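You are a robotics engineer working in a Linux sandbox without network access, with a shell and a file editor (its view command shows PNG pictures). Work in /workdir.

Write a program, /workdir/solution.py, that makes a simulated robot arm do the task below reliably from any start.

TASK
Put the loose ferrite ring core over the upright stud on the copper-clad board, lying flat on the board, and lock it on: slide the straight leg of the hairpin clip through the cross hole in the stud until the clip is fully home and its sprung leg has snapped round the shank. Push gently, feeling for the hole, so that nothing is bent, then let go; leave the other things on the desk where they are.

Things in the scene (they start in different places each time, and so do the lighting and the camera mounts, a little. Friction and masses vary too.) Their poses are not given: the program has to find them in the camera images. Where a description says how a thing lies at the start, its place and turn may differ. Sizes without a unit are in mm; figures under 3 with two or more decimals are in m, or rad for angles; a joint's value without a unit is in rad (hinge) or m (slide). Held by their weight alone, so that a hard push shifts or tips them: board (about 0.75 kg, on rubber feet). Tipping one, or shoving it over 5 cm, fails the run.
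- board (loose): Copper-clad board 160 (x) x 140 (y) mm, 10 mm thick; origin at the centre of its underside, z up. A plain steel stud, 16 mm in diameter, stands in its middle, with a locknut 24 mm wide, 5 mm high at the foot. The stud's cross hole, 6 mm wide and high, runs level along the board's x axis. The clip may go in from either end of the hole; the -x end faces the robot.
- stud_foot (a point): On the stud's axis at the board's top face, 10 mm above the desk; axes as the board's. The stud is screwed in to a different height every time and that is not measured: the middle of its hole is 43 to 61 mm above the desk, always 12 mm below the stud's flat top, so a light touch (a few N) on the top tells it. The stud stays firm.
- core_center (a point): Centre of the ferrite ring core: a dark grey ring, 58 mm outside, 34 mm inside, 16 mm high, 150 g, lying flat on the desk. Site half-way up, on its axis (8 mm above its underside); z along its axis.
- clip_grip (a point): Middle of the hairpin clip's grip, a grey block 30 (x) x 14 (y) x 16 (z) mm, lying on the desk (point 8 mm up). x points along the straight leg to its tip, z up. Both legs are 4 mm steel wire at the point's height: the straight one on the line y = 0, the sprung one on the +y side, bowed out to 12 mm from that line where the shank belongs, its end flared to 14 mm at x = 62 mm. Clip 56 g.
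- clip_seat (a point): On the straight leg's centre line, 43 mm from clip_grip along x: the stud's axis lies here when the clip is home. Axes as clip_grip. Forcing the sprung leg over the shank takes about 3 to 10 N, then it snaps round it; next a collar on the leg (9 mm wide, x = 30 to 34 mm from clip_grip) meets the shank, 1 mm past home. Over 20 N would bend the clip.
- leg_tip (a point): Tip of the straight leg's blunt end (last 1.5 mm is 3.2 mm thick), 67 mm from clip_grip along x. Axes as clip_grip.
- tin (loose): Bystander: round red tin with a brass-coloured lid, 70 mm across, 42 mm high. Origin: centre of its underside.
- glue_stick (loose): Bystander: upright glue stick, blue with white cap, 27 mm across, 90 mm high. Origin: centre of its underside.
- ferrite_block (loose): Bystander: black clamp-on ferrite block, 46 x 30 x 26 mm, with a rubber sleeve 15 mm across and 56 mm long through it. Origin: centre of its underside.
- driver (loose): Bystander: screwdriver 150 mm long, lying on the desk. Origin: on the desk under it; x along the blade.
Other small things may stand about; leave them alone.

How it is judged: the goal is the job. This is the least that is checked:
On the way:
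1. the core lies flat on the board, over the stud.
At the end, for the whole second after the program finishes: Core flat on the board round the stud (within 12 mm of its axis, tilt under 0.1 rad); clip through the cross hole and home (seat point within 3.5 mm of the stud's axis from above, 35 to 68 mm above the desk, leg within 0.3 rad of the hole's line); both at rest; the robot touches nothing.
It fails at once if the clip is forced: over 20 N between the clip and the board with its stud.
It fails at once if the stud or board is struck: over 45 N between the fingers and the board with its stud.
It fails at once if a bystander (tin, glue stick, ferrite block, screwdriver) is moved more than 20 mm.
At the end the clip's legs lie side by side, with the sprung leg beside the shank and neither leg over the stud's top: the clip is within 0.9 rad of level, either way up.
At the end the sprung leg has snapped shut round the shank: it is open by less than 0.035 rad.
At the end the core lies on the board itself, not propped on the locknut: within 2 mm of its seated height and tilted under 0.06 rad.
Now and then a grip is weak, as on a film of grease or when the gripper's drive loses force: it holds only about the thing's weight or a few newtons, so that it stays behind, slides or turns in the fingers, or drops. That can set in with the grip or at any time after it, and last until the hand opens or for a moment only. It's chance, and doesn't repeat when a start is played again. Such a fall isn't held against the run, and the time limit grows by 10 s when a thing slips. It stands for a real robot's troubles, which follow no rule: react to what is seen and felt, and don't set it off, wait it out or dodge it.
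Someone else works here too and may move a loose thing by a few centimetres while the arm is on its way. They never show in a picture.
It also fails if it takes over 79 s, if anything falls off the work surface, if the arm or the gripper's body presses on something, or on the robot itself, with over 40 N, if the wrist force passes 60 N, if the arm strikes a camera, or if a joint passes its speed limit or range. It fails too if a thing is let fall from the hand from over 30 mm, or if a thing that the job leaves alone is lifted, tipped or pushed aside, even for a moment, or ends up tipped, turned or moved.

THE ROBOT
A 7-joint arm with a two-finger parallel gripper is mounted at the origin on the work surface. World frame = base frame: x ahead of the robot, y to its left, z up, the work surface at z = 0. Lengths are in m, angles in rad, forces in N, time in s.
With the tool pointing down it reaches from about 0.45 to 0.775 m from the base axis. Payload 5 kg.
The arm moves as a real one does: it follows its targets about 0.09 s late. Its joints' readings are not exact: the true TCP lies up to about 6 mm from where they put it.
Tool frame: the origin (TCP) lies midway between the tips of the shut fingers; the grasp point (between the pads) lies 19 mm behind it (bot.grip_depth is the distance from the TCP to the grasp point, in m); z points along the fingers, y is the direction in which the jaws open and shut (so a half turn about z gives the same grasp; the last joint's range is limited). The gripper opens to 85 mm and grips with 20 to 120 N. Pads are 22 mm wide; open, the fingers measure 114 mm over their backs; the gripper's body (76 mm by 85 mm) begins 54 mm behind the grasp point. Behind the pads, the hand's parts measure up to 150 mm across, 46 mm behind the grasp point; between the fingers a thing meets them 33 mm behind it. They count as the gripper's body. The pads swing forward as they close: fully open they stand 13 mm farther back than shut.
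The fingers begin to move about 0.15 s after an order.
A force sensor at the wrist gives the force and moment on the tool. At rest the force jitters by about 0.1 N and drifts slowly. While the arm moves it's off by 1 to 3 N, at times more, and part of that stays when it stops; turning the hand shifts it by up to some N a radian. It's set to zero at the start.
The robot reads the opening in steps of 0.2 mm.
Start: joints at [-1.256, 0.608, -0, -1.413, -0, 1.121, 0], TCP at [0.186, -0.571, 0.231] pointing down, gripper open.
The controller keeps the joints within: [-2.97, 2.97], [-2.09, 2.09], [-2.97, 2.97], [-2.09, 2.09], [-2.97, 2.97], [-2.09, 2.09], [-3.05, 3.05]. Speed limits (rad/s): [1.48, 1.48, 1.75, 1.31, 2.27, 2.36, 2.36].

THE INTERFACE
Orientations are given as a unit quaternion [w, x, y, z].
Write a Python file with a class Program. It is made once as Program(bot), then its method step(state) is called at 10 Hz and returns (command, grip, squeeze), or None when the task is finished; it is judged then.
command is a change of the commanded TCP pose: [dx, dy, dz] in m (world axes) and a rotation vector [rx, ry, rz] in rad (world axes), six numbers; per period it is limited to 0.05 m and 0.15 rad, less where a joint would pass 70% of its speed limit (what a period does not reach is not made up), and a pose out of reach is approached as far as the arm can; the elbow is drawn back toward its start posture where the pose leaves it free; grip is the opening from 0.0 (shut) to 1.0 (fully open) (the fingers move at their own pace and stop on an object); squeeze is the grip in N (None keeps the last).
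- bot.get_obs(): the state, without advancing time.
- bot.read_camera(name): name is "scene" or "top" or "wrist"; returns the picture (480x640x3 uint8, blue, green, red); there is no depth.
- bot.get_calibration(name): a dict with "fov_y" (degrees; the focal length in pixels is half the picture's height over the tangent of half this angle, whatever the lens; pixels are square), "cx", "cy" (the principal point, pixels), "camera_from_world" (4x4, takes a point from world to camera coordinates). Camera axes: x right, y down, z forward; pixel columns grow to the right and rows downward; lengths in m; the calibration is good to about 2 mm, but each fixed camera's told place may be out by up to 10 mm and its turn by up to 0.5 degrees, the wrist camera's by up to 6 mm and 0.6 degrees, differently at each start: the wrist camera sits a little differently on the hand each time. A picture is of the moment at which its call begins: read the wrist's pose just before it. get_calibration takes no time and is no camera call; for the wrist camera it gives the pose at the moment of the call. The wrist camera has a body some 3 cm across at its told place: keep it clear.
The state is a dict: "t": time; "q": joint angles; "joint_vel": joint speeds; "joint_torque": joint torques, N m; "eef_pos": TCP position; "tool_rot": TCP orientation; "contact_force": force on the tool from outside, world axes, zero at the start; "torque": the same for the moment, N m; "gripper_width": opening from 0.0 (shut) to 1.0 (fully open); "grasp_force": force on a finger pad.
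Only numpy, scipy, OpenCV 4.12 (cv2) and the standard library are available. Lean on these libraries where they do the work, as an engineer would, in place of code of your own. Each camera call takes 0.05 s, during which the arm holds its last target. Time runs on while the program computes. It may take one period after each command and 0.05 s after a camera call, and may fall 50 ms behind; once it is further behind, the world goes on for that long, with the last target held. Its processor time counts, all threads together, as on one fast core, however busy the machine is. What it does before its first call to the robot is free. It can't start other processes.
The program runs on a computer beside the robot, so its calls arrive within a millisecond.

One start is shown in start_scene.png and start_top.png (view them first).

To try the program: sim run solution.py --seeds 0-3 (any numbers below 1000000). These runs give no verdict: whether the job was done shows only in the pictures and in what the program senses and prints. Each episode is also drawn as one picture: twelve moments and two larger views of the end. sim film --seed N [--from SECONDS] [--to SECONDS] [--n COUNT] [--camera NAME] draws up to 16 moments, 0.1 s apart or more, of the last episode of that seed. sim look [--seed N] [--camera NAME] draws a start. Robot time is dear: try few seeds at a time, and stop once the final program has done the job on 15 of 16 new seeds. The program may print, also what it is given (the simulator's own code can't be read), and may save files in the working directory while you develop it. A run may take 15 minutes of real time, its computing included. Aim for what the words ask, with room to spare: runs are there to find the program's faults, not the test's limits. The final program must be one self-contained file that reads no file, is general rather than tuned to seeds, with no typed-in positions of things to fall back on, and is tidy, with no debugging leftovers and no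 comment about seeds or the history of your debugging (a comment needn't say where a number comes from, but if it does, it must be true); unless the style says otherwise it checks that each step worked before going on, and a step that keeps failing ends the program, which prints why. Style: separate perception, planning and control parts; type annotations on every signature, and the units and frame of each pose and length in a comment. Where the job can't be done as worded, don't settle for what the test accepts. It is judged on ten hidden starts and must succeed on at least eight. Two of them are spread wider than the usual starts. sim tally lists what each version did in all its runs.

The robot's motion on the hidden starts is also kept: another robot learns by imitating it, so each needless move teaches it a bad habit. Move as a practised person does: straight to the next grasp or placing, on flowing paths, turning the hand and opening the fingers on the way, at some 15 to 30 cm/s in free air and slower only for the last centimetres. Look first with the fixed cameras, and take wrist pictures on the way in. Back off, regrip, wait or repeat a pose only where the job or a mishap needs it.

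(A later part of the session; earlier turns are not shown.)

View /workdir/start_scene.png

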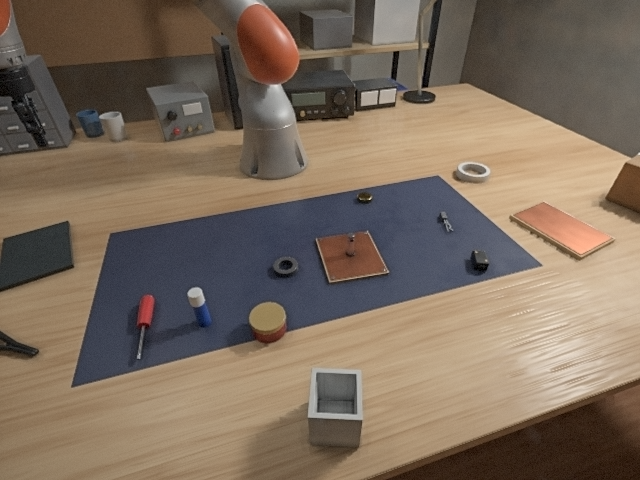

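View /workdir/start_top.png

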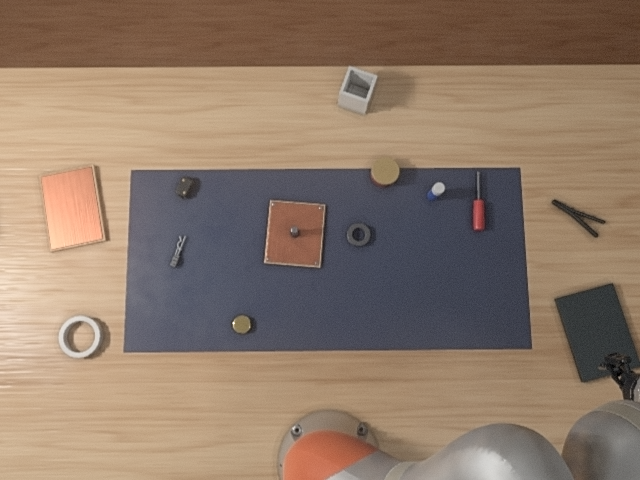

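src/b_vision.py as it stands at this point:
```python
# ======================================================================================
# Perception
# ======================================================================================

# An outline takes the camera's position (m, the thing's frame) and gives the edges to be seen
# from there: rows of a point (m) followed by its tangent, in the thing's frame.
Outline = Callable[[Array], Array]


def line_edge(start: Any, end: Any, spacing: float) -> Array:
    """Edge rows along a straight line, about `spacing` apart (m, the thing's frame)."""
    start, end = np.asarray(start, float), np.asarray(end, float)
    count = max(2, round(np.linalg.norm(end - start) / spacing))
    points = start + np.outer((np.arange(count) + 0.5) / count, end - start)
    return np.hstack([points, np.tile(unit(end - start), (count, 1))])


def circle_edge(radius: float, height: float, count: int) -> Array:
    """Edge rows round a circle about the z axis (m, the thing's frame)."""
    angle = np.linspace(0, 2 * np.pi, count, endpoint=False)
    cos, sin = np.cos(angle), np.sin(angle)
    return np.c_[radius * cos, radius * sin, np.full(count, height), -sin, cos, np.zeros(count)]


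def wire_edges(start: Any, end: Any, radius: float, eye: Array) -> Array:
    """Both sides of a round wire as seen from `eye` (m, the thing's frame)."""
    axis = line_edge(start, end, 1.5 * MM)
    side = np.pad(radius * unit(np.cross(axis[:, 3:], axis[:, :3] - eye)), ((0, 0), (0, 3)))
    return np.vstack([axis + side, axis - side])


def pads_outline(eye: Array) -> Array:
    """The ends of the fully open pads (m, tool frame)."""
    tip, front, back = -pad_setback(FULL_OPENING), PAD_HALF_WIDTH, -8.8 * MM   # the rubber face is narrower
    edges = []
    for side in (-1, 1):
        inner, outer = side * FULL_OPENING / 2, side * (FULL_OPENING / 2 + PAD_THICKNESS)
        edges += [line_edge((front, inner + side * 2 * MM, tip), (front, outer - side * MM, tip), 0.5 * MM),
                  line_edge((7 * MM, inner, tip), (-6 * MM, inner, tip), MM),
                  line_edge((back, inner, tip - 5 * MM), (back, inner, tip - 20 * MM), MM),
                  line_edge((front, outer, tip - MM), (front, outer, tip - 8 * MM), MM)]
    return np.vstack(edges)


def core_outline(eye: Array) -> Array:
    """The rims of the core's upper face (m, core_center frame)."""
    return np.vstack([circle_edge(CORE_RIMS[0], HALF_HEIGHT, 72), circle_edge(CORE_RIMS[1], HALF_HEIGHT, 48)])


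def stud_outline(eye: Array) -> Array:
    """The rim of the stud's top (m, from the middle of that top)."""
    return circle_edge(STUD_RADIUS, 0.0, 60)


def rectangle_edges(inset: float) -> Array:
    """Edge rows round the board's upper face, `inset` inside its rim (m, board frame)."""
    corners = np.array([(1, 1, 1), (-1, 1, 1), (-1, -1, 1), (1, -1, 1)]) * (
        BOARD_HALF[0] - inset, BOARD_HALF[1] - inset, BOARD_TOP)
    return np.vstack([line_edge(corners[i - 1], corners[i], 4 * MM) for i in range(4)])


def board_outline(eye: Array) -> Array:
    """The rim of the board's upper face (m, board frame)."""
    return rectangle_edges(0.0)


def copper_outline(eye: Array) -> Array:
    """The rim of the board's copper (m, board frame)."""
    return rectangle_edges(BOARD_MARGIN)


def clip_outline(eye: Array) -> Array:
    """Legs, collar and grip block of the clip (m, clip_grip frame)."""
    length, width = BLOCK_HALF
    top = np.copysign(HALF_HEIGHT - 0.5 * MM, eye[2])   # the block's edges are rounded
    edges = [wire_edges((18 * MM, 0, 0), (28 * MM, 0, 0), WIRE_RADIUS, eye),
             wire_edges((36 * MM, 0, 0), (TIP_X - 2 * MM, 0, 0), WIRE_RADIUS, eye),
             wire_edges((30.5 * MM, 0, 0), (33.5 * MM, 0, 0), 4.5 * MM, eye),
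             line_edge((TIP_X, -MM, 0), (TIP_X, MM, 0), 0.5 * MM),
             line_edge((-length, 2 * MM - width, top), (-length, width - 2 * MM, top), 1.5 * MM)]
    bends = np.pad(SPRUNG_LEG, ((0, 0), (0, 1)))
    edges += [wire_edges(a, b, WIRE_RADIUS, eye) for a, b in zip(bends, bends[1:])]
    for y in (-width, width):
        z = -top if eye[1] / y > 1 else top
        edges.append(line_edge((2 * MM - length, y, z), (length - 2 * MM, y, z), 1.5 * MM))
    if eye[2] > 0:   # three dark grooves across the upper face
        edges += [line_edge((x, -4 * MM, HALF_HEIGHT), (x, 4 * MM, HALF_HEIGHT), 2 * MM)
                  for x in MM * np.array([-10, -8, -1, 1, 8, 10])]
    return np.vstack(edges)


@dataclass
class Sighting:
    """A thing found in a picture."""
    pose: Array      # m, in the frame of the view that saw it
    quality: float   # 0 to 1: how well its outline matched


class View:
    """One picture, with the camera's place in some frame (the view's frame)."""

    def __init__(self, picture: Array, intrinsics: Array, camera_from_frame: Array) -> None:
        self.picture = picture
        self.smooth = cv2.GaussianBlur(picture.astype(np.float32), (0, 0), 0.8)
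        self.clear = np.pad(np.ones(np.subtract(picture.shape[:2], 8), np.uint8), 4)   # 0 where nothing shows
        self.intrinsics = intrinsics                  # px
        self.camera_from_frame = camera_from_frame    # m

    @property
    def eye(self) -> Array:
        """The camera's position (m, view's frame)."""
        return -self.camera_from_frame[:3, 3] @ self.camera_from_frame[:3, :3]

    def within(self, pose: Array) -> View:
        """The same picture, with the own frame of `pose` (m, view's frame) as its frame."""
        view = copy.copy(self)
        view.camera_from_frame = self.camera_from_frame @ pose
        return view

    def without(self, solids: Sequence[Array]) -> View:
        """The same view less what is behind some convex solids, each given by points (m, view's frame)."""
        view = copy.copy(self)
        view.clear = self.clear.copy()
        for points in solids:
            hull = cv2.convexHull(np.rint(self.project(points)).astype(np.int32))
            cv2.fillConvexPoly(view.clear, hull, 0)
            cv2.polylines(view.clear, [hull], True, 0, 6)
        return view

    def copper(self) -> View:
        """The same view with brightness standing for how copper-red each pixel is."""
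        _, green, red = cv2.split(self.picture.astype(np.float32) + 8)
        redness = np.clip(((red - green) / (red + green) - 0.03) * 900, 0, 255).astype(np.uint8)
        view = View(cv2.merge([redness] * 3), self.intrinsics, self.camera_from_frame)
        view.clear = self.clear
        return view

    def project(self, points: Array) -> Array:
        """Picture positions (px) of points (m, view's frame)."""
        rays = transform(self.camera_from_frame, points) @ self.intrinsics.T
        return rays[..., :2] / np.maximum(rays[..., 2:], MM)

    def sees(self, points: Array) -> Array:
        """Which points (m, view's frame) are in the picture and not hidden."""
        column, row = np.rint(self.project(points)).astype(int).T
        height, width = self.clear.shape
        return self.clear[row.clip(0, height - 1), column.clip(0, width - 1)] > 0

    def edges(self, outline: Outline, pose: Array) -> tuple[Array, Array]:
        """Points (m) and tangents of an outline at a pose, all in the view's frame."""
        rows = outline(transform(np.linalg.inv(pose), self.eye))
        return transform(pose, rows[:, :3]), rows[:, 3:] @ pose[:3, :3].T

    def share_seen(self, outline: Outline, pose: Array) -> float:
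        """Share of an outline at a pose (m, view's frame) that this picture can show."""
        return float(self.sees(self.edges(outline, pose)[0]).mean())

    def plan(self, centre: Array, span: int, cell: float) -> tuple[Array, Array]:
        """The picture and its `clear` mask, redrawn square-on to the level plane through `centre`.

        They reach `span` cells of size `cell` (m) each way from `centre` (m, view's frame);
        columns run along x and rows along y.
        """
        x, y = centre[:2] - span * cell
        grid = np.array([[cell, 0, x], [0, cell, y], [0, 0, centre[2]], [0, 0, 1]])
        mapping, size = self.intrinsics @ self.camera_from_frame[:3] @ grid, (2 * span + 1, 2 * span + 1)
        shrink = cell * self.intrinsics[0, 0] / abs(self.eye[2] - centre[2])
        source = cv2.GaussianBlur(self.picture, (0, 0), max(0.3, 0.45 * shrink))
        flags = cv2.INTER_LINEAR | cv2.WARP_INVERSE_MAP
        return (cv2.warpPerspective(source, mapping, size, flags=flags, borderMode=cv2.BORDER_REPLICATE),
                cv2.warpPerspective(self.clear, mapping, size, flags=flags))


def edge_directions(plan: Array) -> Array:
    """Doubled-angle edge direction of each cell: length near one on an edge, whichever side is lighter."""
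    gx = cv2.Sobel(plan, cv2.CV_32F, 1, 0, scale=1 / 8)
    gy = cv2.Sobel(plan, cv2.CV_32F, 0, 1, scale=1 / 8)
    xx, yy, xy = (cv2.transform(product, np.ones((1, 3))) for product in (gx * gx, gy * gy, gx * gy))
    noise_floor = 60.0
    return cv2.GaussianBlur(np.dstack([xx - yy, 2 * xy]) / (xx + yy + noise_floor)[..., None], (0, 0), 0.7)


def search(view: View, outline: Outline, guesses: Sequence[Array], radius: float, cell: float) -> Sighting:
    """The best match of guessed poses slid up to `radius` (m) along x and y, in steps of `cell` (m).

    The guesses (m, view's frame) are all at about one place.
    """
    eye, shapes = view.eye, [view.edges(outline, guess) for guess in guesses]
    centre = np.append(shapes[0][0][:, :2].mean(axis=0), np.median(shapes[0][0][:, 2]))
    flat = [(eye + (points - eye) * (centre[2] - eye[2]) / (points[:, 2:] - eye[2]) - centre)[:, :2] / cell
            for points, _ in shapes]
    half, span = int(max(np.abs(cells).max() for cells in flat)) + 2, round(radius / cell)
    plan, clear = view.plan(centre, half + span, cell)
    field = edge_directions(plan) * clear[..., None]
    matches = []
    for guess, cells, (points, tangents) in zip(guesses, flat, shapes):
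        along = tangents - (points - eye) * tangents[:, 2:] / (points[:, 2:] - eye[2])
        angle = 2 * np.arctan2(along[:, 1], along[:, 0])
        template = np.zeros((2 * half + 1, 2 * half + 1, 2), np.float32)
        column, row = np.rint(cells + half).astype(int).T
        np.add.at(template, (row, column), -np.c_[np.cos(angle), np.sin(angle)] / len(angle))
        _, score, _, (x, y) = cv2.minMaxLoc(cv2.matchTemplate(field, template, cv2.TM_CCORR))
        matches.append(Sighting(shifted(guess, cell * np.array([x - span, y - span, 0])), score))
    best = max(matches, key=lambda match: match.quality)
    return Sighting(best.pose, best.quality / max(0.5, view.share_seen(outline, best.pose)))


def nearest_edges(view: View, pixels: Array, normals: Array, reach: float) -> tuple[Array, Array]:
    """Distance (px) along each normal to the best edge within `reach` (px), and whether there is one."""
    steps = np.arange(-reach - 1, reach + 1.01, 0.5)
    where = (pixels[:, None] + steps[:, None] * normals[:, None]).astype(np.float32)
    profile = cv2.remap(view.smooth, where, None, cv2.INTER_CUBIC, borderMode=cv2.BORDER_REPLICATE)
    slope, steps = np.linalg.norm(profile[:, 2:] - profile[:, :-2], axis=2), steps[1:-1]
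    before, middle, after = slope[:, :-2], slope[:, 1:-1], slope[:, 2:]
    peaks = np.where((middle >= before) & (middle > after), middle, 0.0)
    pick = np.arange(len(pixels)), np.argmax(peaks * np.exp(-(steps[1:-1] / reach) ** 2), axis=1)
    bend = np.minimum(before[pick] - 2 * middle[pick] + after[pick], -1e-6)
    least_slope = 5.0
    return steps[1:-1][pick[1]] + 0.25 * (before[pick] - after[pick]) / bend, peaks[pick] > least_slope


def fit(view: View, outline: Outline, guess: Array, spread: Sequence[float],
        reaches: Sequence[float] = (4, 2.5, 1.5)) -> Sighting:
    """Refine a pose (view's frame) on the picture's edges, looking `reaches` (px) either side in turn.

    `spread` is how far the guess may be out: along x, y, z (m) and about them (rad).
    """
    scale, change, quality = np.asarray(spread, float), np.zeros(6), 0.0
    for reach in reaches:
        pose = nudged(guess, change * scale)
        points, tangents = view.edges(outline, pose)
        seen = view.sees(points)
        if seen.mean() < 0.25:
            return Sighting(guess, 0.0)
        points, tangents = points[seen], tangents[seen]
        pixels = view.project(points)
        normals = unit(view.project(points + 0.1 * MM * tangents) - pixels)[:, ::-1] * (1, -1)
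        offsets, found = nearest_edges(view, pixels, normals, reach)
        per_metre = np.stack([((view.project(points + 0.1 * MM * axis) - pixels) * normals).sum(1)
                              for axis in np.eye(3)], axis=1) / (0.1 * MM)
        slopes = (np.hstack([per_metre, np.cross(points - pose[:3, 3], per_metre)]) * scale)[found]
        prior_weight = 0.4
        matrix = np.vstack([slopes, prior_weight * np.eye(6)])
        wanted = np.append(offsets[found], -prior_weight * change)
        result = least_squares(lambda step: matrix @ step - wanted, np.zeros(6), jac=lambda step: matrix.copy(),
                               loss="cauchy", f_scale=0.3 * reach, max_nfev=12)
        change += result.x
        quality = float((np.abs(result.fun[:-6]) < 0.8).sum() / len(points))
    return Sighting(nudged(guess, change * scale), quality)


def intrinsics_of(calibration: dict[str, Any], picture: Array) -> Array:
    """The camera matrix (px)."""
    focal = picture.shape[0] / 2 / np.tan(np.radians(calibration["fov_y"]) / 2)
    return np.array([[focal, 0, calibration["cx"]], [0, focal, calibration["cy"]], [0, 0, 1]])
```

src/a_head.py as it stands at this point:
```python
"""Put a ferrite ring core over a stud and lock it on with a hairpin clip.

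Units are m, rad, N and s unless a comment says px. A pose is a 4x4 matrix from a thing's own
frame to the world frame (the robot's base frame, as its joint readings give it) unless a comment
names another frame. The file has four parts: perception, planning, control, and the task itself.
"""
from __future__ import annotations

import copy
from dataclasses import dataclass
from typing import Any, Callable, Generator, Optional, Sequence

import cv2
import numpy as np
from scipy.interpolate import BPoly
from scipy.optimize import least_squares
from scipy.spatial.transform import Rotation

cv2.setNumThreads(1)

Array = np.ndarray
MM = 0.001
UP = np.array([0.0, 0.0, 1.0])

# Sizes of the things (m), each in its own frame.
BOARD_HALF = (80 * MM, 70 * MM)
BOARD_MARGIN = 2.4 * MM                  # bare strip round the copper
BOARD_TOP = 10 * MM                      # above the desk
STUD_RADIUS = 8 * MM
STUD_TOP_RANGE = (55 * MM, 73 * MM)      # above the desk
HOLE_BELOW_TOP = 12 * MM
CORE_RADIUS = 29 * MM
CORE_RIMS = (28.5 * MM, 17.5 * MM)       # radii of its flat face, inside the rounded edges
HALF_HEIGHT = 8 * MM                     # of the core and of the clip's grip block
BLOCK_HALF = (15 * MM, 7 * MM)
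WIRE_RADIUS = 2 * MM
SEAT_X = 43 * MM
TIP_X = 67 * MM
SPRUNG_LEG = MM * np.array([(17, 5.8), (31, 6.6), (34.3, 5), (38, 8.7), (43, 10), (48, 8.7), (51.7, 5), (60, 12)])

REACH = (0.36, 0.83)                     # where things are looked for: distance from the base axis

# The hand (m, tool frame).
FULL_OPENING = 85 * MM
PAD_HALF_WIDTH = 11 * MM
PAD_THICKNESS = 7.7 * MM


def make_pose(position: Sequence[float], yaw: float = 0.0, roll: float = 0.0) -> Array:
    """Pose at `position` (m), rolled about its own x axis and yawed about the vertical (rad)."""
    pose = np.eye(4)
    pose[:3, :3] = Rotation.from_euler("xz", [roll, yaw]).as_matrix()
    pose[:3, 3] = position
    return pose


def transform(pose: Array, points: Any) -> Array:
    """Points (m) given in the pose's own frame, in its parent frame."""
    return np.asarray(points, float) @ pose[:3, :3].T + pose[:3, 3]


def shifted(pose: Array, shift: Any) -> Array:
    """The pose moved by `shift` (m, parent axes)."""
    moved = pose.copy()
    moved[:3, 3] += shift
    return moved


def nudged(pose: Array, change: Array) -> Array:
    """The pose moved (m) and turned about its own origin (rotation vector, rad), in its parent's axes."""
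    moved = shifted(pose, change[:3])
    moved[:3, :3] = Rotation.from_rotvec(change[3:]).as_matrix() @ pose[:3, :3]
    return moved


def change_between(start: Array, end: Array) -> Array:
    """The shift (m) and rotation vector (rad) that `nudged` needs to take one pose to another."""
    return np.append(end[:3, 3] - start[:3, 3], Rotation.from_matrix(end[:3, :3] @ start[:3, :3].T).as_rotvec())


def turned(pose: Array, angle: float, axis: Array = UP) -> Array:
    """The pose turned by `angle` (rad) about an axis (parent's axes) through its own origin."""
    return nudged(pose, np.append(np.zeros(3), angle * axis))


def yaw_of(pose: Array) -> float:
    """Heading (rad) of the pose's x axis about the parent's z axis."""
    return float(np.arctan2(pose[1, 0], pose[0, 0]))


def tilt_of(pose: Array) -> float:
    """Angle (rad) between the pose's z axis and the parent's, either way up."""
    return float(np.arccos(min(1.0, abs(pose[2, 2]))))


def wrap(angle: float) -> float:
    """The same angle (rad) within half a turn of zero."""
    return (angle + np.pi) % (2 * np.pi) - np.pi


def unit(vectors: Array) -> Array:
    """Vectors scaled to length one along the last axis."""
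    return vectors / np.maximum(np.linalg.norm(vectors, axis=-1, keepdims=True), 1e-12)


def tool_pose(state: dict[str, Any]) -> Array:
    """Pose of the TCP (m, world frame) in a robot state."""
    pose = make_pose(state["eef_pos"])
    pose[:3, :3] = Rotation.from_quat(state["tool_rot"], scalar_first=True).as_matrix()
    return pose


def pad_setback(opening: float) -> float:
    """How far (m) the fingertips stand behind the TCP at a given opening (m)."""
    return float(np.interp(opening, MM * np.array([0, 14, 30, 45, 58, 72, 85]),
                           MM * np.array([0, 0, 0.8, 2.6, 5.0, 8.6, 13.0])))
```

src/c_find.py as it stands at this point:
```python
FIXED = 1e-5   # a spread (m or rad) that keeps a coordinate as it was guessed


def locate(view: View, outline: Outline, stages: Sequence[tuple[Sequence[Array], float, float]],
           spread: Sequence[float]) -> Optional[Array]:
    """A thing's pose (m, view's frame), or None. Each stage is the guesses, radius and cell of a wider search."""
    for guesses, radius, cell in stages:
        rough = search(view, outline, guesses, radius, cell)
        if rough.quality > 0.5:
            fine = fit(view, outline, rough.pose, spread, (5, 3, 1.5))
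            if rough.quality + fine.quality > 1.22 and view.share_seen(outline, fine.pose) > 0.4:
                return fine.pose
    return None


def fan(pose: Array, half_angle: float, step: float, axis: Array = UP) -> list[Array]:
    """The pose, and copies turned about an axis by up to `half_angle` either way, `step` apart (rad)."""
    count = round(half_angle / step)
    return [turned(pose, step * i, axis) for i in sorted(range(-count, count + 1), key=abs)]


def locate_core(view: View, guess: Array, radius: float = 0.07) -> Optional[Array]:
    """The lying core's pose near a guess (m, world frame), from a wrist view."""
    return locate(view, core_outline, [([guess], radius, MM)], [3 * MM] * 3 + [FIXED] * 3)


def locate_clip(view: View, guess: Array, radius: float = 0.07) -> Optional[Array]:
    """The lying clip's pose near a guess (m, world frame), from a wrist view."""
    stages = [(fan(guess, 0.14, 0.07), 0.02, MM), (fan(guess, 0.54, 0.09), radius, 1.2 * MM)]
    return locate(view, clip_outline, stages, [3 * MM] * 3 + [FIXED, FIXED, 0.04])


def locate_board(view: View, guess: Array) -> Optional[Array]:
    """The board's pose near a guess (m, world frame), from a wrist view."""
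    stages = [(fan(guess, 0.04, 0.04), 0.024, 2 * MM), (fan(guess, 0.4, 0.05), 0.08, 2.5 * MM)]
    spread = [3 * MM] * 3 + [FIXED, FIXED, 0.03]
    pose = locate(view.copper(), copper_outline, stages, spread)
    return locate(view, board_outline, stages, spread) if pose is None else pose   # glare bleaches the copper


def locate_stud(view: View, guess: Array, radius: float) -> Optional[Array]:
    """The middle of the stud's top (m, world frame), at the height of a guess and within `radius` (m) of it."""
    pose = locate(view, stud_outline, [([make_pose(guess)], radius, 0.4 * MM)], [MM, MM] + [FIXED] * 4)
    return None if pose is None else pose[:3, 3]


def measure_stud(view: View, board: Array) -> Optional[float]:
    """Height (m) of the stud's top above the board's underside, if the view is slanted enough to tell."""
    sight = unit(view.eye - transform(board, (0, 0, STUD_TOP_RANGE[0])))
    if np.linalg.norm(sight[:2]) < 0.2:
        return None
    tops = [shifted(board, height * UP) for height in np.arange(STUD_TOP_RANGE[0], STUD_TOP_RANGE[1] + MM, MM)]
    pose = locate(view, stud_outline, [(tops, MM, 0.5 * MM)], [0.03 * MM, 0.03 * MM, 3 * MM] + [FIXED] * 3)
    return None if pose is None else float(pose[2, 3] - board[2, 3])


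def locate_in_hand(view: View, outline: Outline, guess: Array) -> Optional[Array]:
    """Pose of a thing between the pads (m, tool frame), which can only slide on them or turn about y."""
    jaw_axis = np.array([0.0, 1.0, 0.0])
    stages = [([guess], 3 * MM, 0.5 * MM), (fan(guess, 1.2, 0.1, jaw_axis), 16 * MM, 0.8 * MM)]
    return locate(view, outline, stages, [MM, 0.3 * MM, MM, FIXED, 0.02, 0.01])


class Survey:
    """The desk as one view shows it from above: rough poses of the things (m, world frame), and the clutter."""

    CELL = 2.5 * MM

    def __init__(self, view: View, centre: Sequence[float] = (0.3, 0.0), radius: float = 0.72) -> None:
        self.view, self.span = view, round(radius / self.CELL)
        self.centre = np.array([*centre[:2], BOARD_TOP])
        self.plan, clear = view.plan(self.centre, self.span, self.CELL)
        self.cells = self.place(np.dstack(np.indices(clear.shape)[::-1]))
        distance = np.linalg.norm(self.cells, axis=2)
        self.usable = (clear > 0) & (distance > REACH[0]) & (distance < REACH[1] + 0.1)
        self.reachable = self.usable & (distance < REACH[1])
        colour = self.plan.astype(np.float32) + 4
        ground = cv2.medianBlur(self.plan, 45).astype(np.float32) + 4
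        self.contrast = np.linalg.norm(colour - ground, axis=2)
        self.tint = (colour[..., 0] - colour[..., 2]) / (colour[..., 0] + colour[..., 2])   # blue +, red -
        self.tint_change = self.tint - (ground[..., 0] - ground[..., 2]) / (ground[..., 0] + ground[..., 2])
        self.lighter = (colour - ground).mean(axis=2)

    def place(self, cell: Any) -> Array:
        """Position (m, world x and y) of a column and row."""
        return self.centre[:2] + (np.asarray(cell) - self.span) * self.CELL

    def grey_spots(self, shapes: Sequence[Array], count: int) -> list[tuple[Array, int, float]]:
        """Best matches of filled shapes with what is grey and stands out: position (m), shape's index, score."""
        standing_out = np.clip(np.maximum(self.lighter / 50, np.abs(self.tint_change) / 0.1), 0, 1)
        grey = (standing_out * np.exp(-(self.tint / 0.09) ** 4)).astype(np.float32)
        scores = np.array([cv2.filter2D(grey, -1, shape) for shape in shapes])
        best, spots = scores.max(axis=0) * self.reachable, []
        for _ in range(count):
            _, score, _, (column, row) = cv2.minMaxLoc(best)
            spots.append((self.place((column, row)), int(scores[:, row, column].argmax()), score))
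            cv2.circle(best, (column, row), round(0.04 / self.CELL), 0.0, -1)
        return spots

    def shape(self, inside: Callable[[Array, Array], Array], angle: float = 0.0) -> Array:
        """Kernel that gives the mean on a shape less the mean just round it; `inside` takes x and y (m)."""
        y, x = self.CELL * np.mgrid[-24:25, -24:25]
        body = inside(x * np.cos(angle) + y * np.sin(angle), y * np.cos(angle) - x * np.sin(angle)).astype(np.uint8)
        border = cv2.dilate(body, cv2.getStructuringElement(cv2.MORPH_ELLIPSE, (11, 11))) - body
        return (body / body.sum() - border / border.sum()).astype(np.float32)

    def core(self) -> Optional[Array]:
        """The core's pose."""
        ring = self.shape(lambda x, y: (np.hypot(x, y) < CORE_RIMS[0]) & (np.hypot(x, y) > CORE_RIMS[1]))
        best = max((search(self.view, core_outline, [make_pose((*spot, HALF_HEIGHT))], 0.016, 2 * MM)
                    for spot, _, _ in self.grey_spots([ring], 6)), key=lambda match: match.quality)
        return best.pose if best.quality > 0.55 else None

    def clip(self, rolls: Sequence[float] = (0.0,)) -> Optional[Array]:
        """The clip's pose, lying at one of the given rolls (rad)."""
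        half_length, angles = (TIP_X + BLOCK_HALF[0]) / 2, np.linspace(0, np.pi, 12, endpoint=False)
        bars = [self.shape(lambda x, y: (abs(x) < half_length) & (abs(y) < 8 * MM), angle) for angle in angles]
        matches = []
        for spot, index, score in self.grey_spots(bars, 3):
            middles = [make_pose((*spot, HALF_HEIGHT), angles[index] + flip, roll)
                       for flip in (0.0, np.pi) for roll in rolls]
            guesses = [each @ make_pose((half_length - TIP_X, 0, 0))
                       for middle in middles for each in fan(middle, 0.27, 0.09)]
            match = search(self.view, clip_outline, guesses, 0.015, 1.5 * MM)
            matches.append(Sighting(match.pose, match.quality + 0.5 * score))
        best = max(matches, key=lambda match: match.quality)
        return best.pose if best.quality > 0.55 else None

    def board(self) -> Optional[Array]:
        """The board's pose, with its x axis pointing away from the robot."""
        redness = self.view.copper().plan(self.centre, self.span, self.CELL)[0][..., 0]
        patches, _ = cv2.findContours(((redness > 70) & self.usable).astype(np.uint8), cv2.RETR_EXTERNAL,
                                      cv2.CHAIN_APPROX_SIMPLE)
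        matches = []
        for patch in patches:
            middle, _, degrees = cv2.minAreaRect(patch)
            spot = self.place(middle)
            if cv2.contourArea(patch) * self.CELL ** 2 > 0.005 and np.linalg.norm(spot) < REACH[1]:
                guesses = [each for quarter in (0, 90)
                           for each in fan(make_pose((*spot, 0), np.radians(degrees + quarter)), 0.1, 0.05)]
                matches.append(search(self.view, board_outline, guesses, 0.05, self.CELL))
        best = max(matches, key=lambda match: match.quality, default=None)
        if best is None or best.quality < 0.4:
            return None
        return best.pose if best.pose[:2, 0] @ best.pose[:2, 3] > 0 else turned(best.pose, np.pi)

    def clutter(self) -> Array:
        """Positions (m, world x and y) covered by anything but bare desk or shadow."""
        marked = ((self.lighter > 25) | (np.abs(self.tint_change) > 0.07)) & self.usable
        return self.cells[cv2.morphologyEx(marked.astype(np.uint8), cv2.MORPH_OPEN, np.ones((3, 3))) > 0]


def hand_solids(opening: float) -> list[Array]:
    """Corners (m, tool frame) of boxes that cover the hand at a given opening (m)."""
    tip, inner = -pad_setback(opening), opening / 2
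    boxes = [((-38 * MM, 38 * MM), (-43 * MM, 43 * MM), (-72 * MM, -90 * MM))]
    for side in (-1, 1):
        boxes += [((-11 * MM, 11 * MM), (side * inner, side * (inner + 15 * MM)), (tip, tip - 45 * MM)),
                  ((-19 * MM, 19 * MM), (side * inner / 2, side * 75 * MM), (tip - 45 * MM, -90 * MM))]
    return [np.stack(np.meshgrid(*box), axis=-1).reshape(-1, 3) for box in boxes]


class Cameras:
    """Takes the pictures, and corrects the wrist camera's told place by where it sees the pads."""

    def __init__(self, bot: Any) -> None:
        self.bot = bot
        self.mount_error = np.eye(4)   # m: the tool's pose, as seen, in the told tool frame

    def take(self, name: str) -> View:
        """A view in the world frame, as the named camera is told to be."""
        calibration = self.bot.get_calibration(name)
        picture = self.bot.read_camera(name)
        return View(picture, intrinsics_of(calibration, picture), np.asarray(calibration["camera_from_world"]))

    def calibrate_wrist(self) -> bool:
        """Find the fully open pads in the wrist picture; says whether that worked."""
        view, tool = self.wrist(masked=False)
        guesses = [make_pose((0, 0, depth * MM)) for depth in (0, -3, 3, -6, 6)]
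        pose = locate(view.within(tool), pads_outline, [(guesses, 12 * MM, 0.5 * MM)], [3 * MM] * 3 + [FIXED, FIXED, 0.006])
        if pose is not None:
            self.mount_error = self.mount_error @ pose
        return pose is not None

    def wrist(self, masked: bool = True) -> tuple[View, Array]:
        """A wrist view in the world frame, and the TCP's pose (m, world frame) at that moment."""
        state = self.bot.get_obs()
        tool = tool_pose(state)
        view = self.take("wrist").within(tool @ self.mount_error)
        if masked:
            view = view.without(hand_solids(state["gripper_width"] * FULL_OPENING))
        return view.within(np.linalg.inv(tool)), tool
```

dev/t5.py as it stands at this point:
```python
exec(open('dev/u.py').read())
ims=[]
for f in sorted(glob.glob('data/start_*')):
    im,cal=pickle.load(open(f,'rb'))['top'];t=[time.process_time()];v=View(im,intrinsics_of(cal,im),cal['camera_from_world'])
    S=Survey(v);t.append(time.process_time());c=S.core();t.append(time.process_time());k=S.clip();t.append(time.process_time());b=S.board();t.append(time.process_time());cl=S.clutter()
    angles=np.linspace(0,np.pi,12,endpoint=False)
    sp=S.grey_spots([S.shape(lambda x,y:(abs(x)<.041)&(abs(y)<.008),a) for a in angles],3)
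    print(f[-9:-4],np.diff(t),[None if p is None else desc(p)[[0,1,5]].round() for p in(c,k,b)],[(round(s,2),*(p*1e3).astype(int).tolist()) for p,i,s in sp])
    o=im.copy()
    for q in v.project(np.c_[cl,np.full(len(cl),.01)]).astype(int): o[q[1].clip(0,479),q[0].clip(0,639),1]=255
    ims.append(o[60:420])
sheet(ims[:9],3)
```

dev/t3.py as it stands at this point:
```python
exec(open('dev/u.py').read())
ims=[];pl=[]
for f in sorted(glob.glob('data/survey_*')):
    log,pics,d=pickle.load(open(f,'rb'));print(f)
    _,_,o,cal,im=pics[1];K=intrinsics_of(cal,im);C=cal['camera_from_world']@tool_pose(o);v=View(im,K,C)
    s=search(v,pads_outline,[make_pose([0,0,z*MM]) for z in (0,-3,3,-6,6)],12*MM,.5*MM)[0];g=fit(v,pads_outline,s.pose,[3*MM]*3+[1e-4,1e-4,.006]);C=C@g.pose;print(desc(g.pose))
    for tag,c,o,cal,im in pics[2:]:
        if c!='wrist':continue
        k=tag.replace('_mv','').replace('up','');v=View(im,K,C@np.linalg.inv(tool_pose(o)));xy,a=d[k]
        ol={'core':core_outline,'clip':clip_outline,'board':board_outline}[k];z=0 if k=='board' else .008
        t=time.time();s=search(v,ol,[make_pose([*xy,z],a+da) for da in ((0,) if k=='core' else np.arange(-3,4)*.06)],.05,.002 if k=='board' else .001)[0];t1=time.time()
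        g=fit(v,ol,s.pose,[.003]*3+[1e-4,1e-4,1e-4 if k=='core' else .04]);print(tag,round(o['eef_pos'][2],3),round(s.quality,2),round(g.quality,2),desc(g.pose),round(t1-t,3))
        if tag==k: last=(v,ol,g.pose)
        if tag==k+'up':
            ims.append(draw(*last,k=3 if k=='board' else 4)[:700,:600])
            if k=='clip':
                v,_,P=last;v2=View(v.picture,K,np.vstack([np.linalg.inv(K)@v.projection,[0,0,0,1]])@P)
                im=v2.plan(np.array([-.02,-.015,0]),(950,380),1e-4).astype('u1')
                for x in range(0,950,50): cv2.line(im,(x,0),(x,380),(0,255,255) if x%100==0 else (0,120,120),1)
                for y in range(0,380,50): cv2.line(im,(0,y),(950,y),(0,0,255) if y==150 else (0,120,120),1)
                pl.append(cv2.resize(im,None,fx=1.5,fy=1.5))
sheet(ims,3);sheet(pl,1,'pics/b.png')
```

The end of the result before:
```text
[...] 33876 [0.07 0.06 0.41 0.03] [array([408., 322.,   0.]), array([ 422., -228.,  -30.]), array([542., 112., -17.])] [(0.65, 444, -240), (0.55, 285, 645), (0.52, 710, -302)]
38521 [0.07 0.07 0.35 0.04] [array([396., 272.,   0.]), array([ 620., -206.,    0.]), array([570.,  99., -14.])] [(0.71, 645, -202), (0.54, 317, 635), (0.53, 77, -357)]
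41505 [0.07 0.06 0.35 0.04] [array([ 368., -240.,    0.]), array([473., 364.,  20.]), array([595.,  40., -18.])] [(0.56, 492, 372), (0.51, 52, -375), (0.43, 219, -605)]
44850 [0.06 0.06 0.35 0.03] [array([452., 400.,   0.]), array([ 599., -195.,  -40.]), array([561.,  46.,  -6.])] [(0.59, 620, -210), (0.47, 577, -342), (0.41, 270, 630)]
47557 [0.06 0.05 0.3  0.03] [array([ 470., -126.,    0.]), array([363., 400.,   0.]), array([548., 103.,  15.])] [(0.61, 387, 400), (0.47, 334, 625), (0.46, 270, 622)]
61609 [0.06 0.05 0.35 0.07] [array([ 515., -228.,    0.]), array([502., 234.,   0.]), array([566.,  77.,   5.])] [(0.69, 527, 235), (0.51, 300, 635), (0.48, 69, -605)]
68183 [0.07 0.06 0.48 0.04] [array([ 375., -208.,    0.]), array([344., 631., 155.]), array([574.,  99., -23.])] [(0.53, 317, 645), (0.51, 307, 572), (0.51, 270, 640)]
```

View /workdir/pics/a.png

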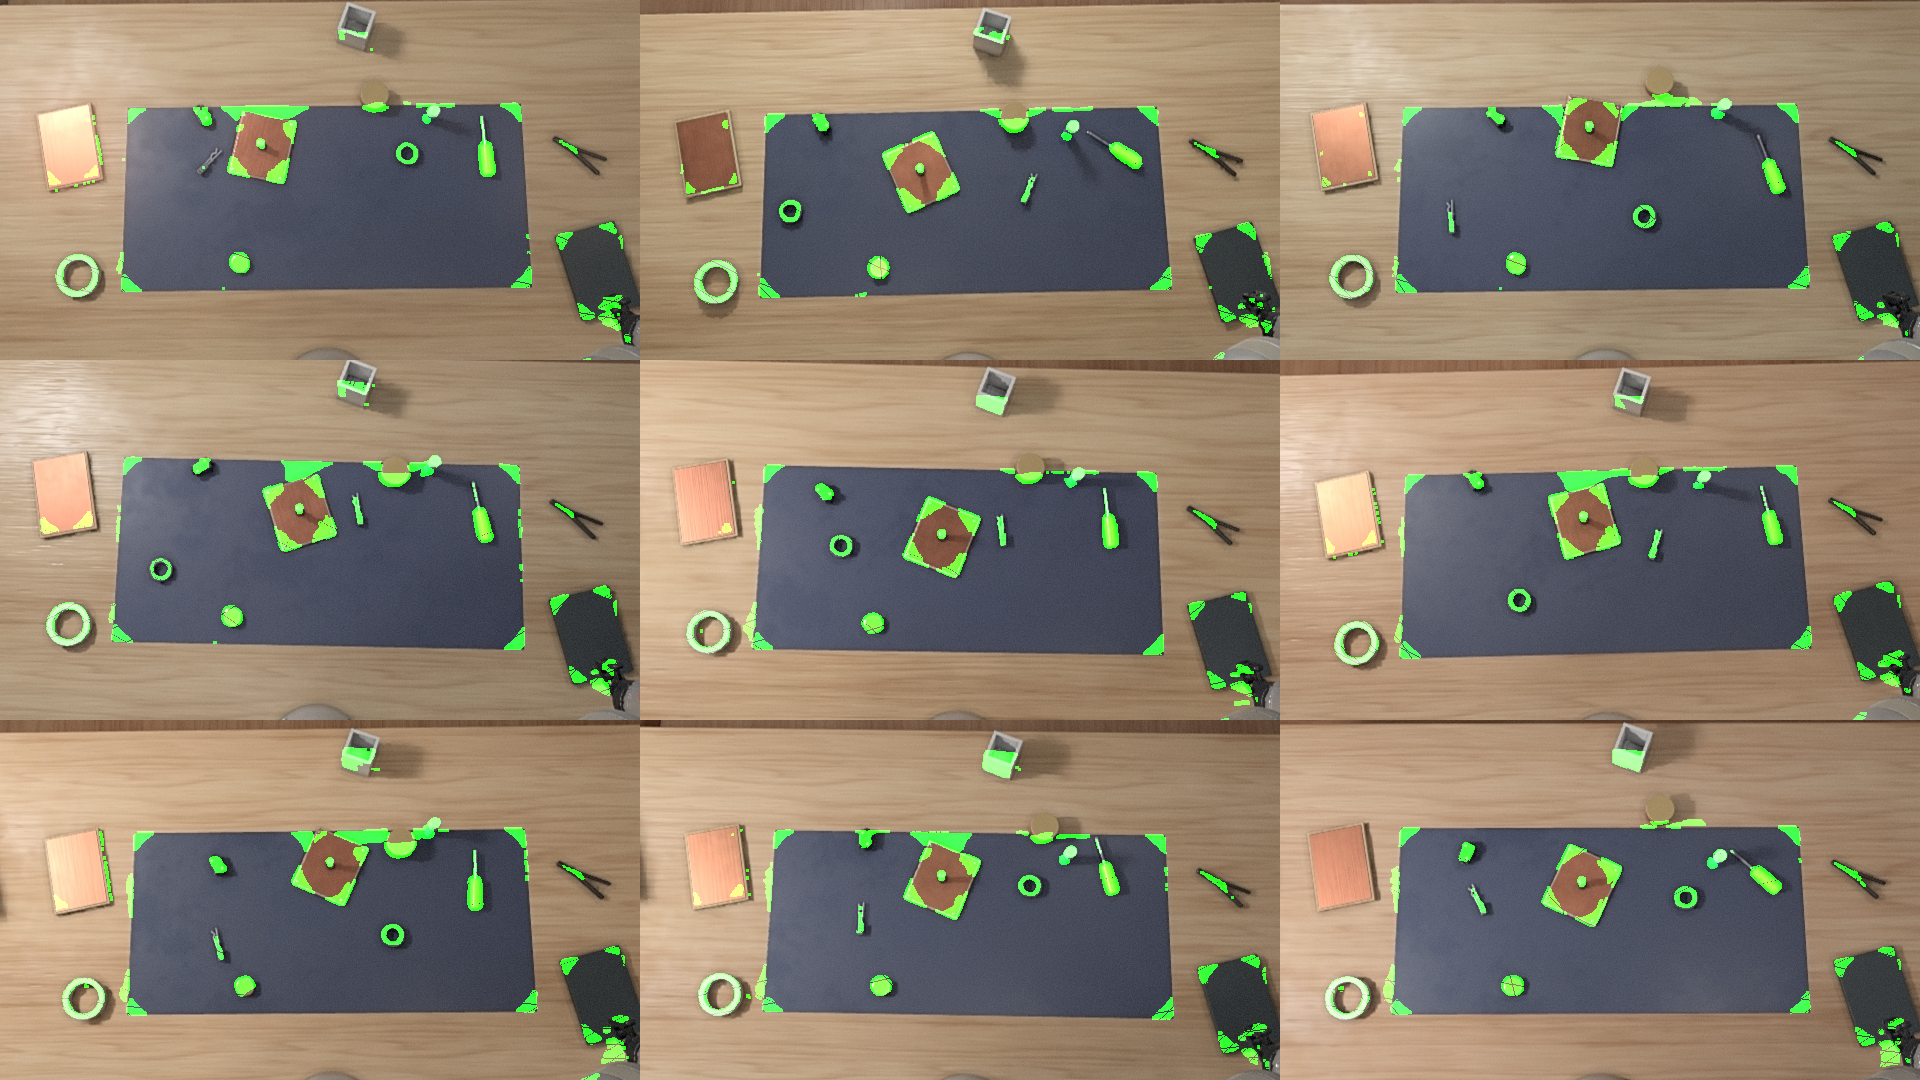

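```bash
cd /workdir; mkdir -p data/look; time (for s in $(seq 100 159); do echo $s; done | xargs -P4 -I{} sh -c 'sim look --seed {} --camera top >/dev/null && mv pics/look_{}.png data/look/'); ls data/look | wc -l
python3 - <<'E'
s=open('src/b_vision.py').read()
a=s.index('def wire_edges');b=s.index('def pads_outline');s=s[:a]+s[b:]
a=s.index('def clip_outline');b=s.index('@dataclass')
s=s[:a]+'''@functools.cache
def clip_wires() -> tuple[Array, Array]:
    """Edge rows along the centre lines of the clip's round parts, and their radii (m, clip_grip frame)."""
    bends = np.pad(SPRUNG_LEG, ((0, 0), (0, 1)))
    parts = [((18 * MM, 0, 0), (28 * MM, 0, 0), WIRE_RADIUS),
             ((30.5 * MM, 0, 0), (33.5 * MM, 0, 0), COLLAR_RADIUS),
             ((36 * MM, 0, 0), (TIP_X - 2 * MM, 0, 0), WIRE_RADIUS),
             *((start, end, WIRE_RADIUS) for start, end in zip(bends, bends[1:]))]
    rows = [line_edge(start, end, 1.5 * MM) for start, end, _ in parts]
    return np.vstack(rows), np.repeat([radius for _, _, radius in parts], [len(each) for each in rows])


@functools.cache
def clip_corners(upright: bool, side_shown: int) -> Array:
    """Edge rows of the clip's tip and grip block (m, clip_grip frame); `side_shown` is the y sign of a visible flank."""
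    length, width = BLOCK_HALF
    top = (HALF_HEIGHT - 0.5 * MM) * (1 if upright else -1)   # the block's edges are rounded
    edges = [line_edge((TIP_X, -MM, 0), (TIP_X, MM, 0), 0.5 * MM),
             line_edge((-length, 2 * MM - width, top), (-length, width - 2 * MM, top), 1.5 * MM)]
    for side in (-1, 1):
        y, z = side * width, -top if side == side_shown else top
        edges.append(line_edge((2 * MM - length, y, z), (length - 2 * MM, y, z), 1.5 * MM))
    if upright:   # three dark grooves across the upper face
        edges += [line_edge((x, -4 * MM, HALF_HEIGHT), (x, 4 * MM, HALF_HEIGHT), 2 * MM)
                  for x in MM * np.array([-10, -8, -1, 1, 8, 10])]
    return np.vstack(edges)


def clip_outline(eye: Array) -> Array:
    """Legs, collar and grip block of the clip (m, clip_grip frame)."""
    axes, radii = clip_wires()
    sides = np.zeros_like(axes)
    sides[:, :3] = radii[:, None] * unit(np.cross(axes[:, 3:], axes[:, :3] - eye))
    side_shown = int(np.sign(eye[1])) if abs(eye[1]) > BLOCK_HALF[1] else 0
    return np.vstack([axes + sides, axes - sides, clip_corners(bool(eye[2] > 0), side_shown)])


'''+s[b:]
s=s.replace('def rectangle_edges','@functools.cache\ndef rectangle_edges')
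s=s.replace('''        source = cv2.GaussianBlur(self.picture, (0, 0), max(0.3, 0.45 * shrink))
''','''        source = cv2.GaussianBlur(self.picture, (0, 0), 0.45 * shrink) if shrink > 1.2 else self.picture
''')
open('src/b_vision.py','w').write(s)
s=open('src/a_head.py').read()
s=s.replace('import copy\n','import copy\nimport functools\n').replace('SEAT_X =','COLLAR_RADIUS = 4.5 * MM\nSEAT_X =')
open('src/a_head.py','w').write(s)
s=open('src/c_find.py').read()
a=s.index('        colour = self.plan.astype');b=s.index('    def place')
s=s[:a]+'''        self.tint = tint_of(self.plan)
        light, disc = cv2.cvtColor(self.plan, cv2.COLOR_BGR2GRAY), cv2.getStructuringElement(cv2.MORPH_ELLIPSE, (11, 11))
        relief = np.maximum(*(cv2.morphologyEx(light, way, disc) for way in (cv2.MORPH_TOPHAT, cv2.MORPH_BLACKHAT)))
        self.narrow_grey = np.clip(relief / 40, 0, 1).astype(np.float32) * np.exp(-(self.tint / 0.09) ** 4)

'''+s[b:]
a=s.index('        """Best matches of filled');b=s.index('        best, spots =')
s=s[:a]+'''        """Best matches of shapes with the narrow grey things in view: position (m), shape's index, score."""
        scores = np.array([cv2.filter2D(self.narrow_grey, -1, shape) for shape in shapes])
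'''+s[b:]
s=s.replace('''class Survey:''','''def tint_of(picture: Array) -> Array:
    """How blue (positive) or red (negative) each pixel is, whatever its brightness."""
    blue, _, red = cv2.split(picture.astype(np.float32) + 4)
    return (blue - red) / (blue + red)


class Survey:''')
a=s.index('        marked = ((self');b=s.index('        return self.cells[')
s=s[:a]+'''        ground = cv2.medianBlur(self.plan, 45)
        lighter = (self.plan.astype(np.float32) - ground).mean(axis=2) > 25
        mat_coloured = (self.tint > 0.05) & (self.tint < 0.22)
        marked = (lighter | (np.abs(self.tint - tint_of(ground)) > 0.07)) & ~mat_coloured & self.usable
'''+s[b:]
s=s.replace("self.grey_spots(bars, 3)","self.grey_spots(bars, 6)").replace("fan(middle, 0.27, 0.09)","fan(middle, 0.2, 0.1)")
s=s.replace("""            matches.append(Sighting(match.pose, match.quality + 0.5 * score))
""","""            matches.append(Sighting(match.pose, match.quality + 0.5 * score))
            DBG.append((round(match.quality,2),round(score,2),*(spot*1e3).astype(int).tolist()))
""")
s=s.replace("""        best = max((search(self.view, core_outline, [make_pose((*spot, HALF_HEIGHT))], 0.016, 2 * MM)
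                    for spot, _, _ in self.grey_spots([ring], 6)), key=lambda match: match.quality)
""","""        best = search(self.view, core_outline, [make_pose((*self.centre[:2], HALF_HEIGHT))], self.span * self.CELL, 2 * MM)
""").replace("""        ring = self.shape(lambda x, y: (np.hypot(x, y) < CORE_RIMS[0]) & (np.hypot(x, y) > CORE_RIMS[1]))
""","")
open('src/c_find.py','w').write(s)
E
cat > dev/t5.py <<'E'
exec(open('dev/u.py').read())
ims=[];items=[(f[-9:-4],*pickle.load(open(f,'rb'))['top']) for f in sorted(glob.glob('data/start_*'))]
cal0=items[1][2]
items+=[(f[-7:-4],cv2.imread(f),cal0) for f in sorted(glob.glob('data/look/*'))]
for n,im,cal in items:
    DBG=[]
    t=[time.process_time()];v=View(im,intrinsics_of(cal,im),cal['camera_from_world'])
    S=Survey(v);t.append(time.process_time());c=S.core();t.append(time.process_time());k=S.clip();t.append(time.process_time());b=S.board();t.append(time.process_time())
    print(n,np.diff(t),[None if p is None else desc(p)[[0,1,5]].astype(int).tolist() for p in(c,k,b)],sorted(DBG,key=lambda d:-d[0]-.5*d[1])[:2])
    o=im.copy()
    for p in(c,k,b):
        if p is not None:
            q=v.project(transform(p,[(-.04,0,0),(.12,0,0),(0,0,0)])).astype(int).tolist();cv2.line(o,q[2],q[1],(0,255,0),1);cv2.circle(o,q[2],18,(0,255,255))
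    o=o[110:390,60:560].copy();cv2.putText(o,n,(5,20),0,.6,(0,0,255),2);ims.append(o)
sheet(ims[16:36],4);sheet(ims[36:56],4,'pics/b.png');sheet(ims[56:],4,'pics/c.png')
E
python3 dev/t5.py
```

```text
0
01380 [0.07 0.1  0.35 0.04] [[602, -200, 0], [570, 312, -45], [625, 162, -12]] [(0.59, 0.5, 590, 297), (0.46, 0.5, 665, -395)]
02062 [0.06 0.1  0.33 0.04] [[462, 444, 0], [483, -136, -26], [552, 121, 23]] [(0.62, 0.66, 502, -145), (0.3, 0.49, 267, 652)]
02958 [0.06 0.1  0.34 0.04] [[434, -100, 0], [416, 368, 0], [652, 28, -11]] [(0.56, 0.61, 442, 370), (0.32, 0.54, 14, -390)]
17646 [0.06 0.12 0.34 0.04] [[434, 398, 0], [570, -88, 9], [584, 61, 18]] [(0.56, 0.77, 595, -82), (0.45, 0.51, -22, -620)]
18104 [0.06 0.12 0.35 0.04] [[526, 300, 0], [546, -103, 3], [554, 48, -21]] [(0.59, 0.68, 572, -100), (0.45, 0.48, 652, -365)]
18205 [0.06 0.1  0.36 0.04] [[406, 214, 0], [510, -119, -20], [600, 48, 14]] [(0.57, 0.75, 535, -127), (0.42, 0.51, 647, -407)]
20446 [0.06 0.09 0.36 0.04] [[436, -154, 0], [391, 271, 9], [612, -2, -23]] [(0.61, 0.69, 417, 277), (0.4, 0.46, 620, -367)]
23205 [0.06 0.1  0.33 0.04] [[572, -152, 0], [460, 268, -5], [587, 65, -22]] [(0.6, 0.7, 485, 267), (0.4, 0.53, 669, -330)]
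28308 [0.06 0.11 0.37 0.04] [[542, -206, 0], [521, 291, 24], [577, 45, -25]] [(0.59, 0.75, 542, 302), (0.38, 0.45, 310, 570)]
33876 [0.06 0.09 0.32 0.03] [[408, 322, 0], [422, -228, -30], [541, 111, -16]] [(0.54, 0.68, 444, -240), (0.37, 0.51, 315, 572)]
38521 [0.05 0.07 0.3  0.06] [[396, 272, 0], [620, -205, 0], [570, 98, -14]] [(0.61, 0.73, 647, -202), (0.39, 0.43, 642, -345)]
41505 [0.06 0.1  0.27 0.03] [[368, -240, 0], [471, 364, 18], [594, 40, -18]] [(0.57, 0.62, 495, 372), (0.39, 0.42, 650, -382)]
44850 [0.05 0.07 0.31 0.03] [[452, 400, 0], [599, -194, -41], [560, 45, -6]] [(0.53, 0.63, 620, -210), (0.39, 0.52, 580, -342)]
47557 [0.07 0.11 0.33 0.04] [[470, -126, 0], [363, 399, 0], [548, 103, 14]] [(0.6, 0.67, 387, 402), (0.4, 0.48, 632, -377)]
61609 [0.06 0.09 0.32 0.04] [[516, -228, 0], [501, 233, 0], [565, 76, 4]] [(0.55, 0.71, 527, 235), (0.36, 0.44, 632, -390)]
68183 [0.07 0.1  0.32 0.04] [[376, -208, 0], [387, 298, 3], [573, 99, -23]] [(0.56, 0.66, 410, 300), (0.31, 0.48, 262, 630)]
mv: cannot stat 'pics/look_100.png': No such file or directory
mv: cannot stat 'pics/look_102.png': No such file or directory
mv: cannot stat 'pics/look_101.png': No such file or directory
mv: cannot stat 'pics/look_103.png': No such file or directory
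mv: cannot stat 'pics/look_105.png': No such file or directory
mv: cannot stat 'pics/look_107.png': No such file or directory
mv: cannot stat 'pics/look_104.png': No such file or directory
mv: cannot stat 'pics/look_106.png': No such file or directory
mv: cannot stat 'pics/look_110.png': No such file or directory
mv: cannot stat 'pics/look_108.png': No such file or directory
mv: cannot stat 'pics/look_111.png': No such file or directory
mv: cannot stat 'pics/look_109.png': No such file or directory
mv: cannot stat 'pics/look_112.png': No such file or directory
mv: cannot stat 'pics/look_114.png': No such file or directory
mv: cannot stat 'pics/look_113.png': No such file or directory
mv: cannot stat 'pics/look_115.png': No such file or directory
mv: cannot stat 'pics/look_116.png': No such file or directory
mv: cannot stat 'pics/look_118.png': No such file or directory
mv: cannot stat 'pics/look_117.png': No such file or directory
mv: cannot stat 'pics/look_119.png': No such file or directory
mv: cannot stat 'pics/look_120.png': No such file or directory
mv: cannot stat 'pics/look_121.png': No such file or directory
mv: cannot stat 'pics/look_122.png': No such file or directory
mv: cannot stat 'pics/look_123.png': No such file or directory
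mv: cannot stat 'pics/look_124.png': No such file or directory
mv: cannot stat 'pics/look_126.png': No such file or directory
mv: cannot stat 'pics/look_127.png': No such file or directory
mv: cannot stat 'pics/look_125.png': No such file or directory
mv: cannot stat 'pics/look_128.png': No such file or directory
mv: cannot stat 'pics/look_129.png': No such file or directory
mv: cannot stat 'pics/look_130.png': No such file or directory
mv: cannot stat 'pics/look_131.png': No such file or directory
mv: cannot stat 'pics/look_132.png': No such file or directory
mv: cannot stat 'pics/look_134.png': No such file or directory
mv: cannot stat 'pics/look_133.png': No such file or directory
mv: cannot stat 'pics/look_135.png': No such file or directory
mv: cannot stat 'pics/look_137.png': No such file or directory
mv: cannot stat 'pics/look_136.png': No such file or directory
mv: cannot stat 'pics/look_138.png': No such file or directory
mv: cannot stat 'pics/look_139.png': No such file or directory
mv: cannot stat 'pics/look_141.png': No such file or directory
mv: cannot stat 'pics/look_140.png': No such file or directory
mv: cannot stat 'pics/look_142.png': No such file or directory
mv: cannot stat 'pics/look_143.png': No such file or directory
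mv: cannot stat 'pics/look_144.png': No such file or directory
mv: cannot stat 'pics/look_145.png': No such file or directory
mv: cannot stat 'pics/look_146.png': No such file or directory
mv: cannot stat 'pics/look_147.png': No such file or directory
mv: cannot stat 'pics/look_149.png': No such file or directory
mv: cannot stat 'pics/look_148.png': No such file or directory
mv: cannot stat 'pics/look_150.png': No such file or directory
mv: cannot stat 'pics/look_151.png': No such file or directory
mv: cannot stat 'pics/look_152.png': No such file or directory
mv: cannot stat 'pics/look_153.png': No such file or directory
mv: cannot stat 'pics/look_154.png': No such file or directory
mv: cannot stat 'pics/look_155.png': No such file or directory
mv: cannot stat 'pics/look_156.png': No such file or directory
mv: cannot stat 'pics/look_157.png': No such file or directory
mv: cannot stat 'pics/look_158.png': No such file or directory
mv: cannot stat 'pics/look_159.png': No such file or directory

real	0m41.201s
user	0m2.224s
sys	0m0.692s
Traceback (most recent call last):
  File "/workdir/dev/t5.py", line 15, in <module>
    sheet(ims[16:36],4);sheet(ims[36:56],4,'pics/b.png');sheet(ims[56:],4,'pics/c.png')
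    ~~~~~^^^^^^^^^^^^^^
  File "<string>", line 10, in sheet
ValueError: max() iterable argument is empty
```

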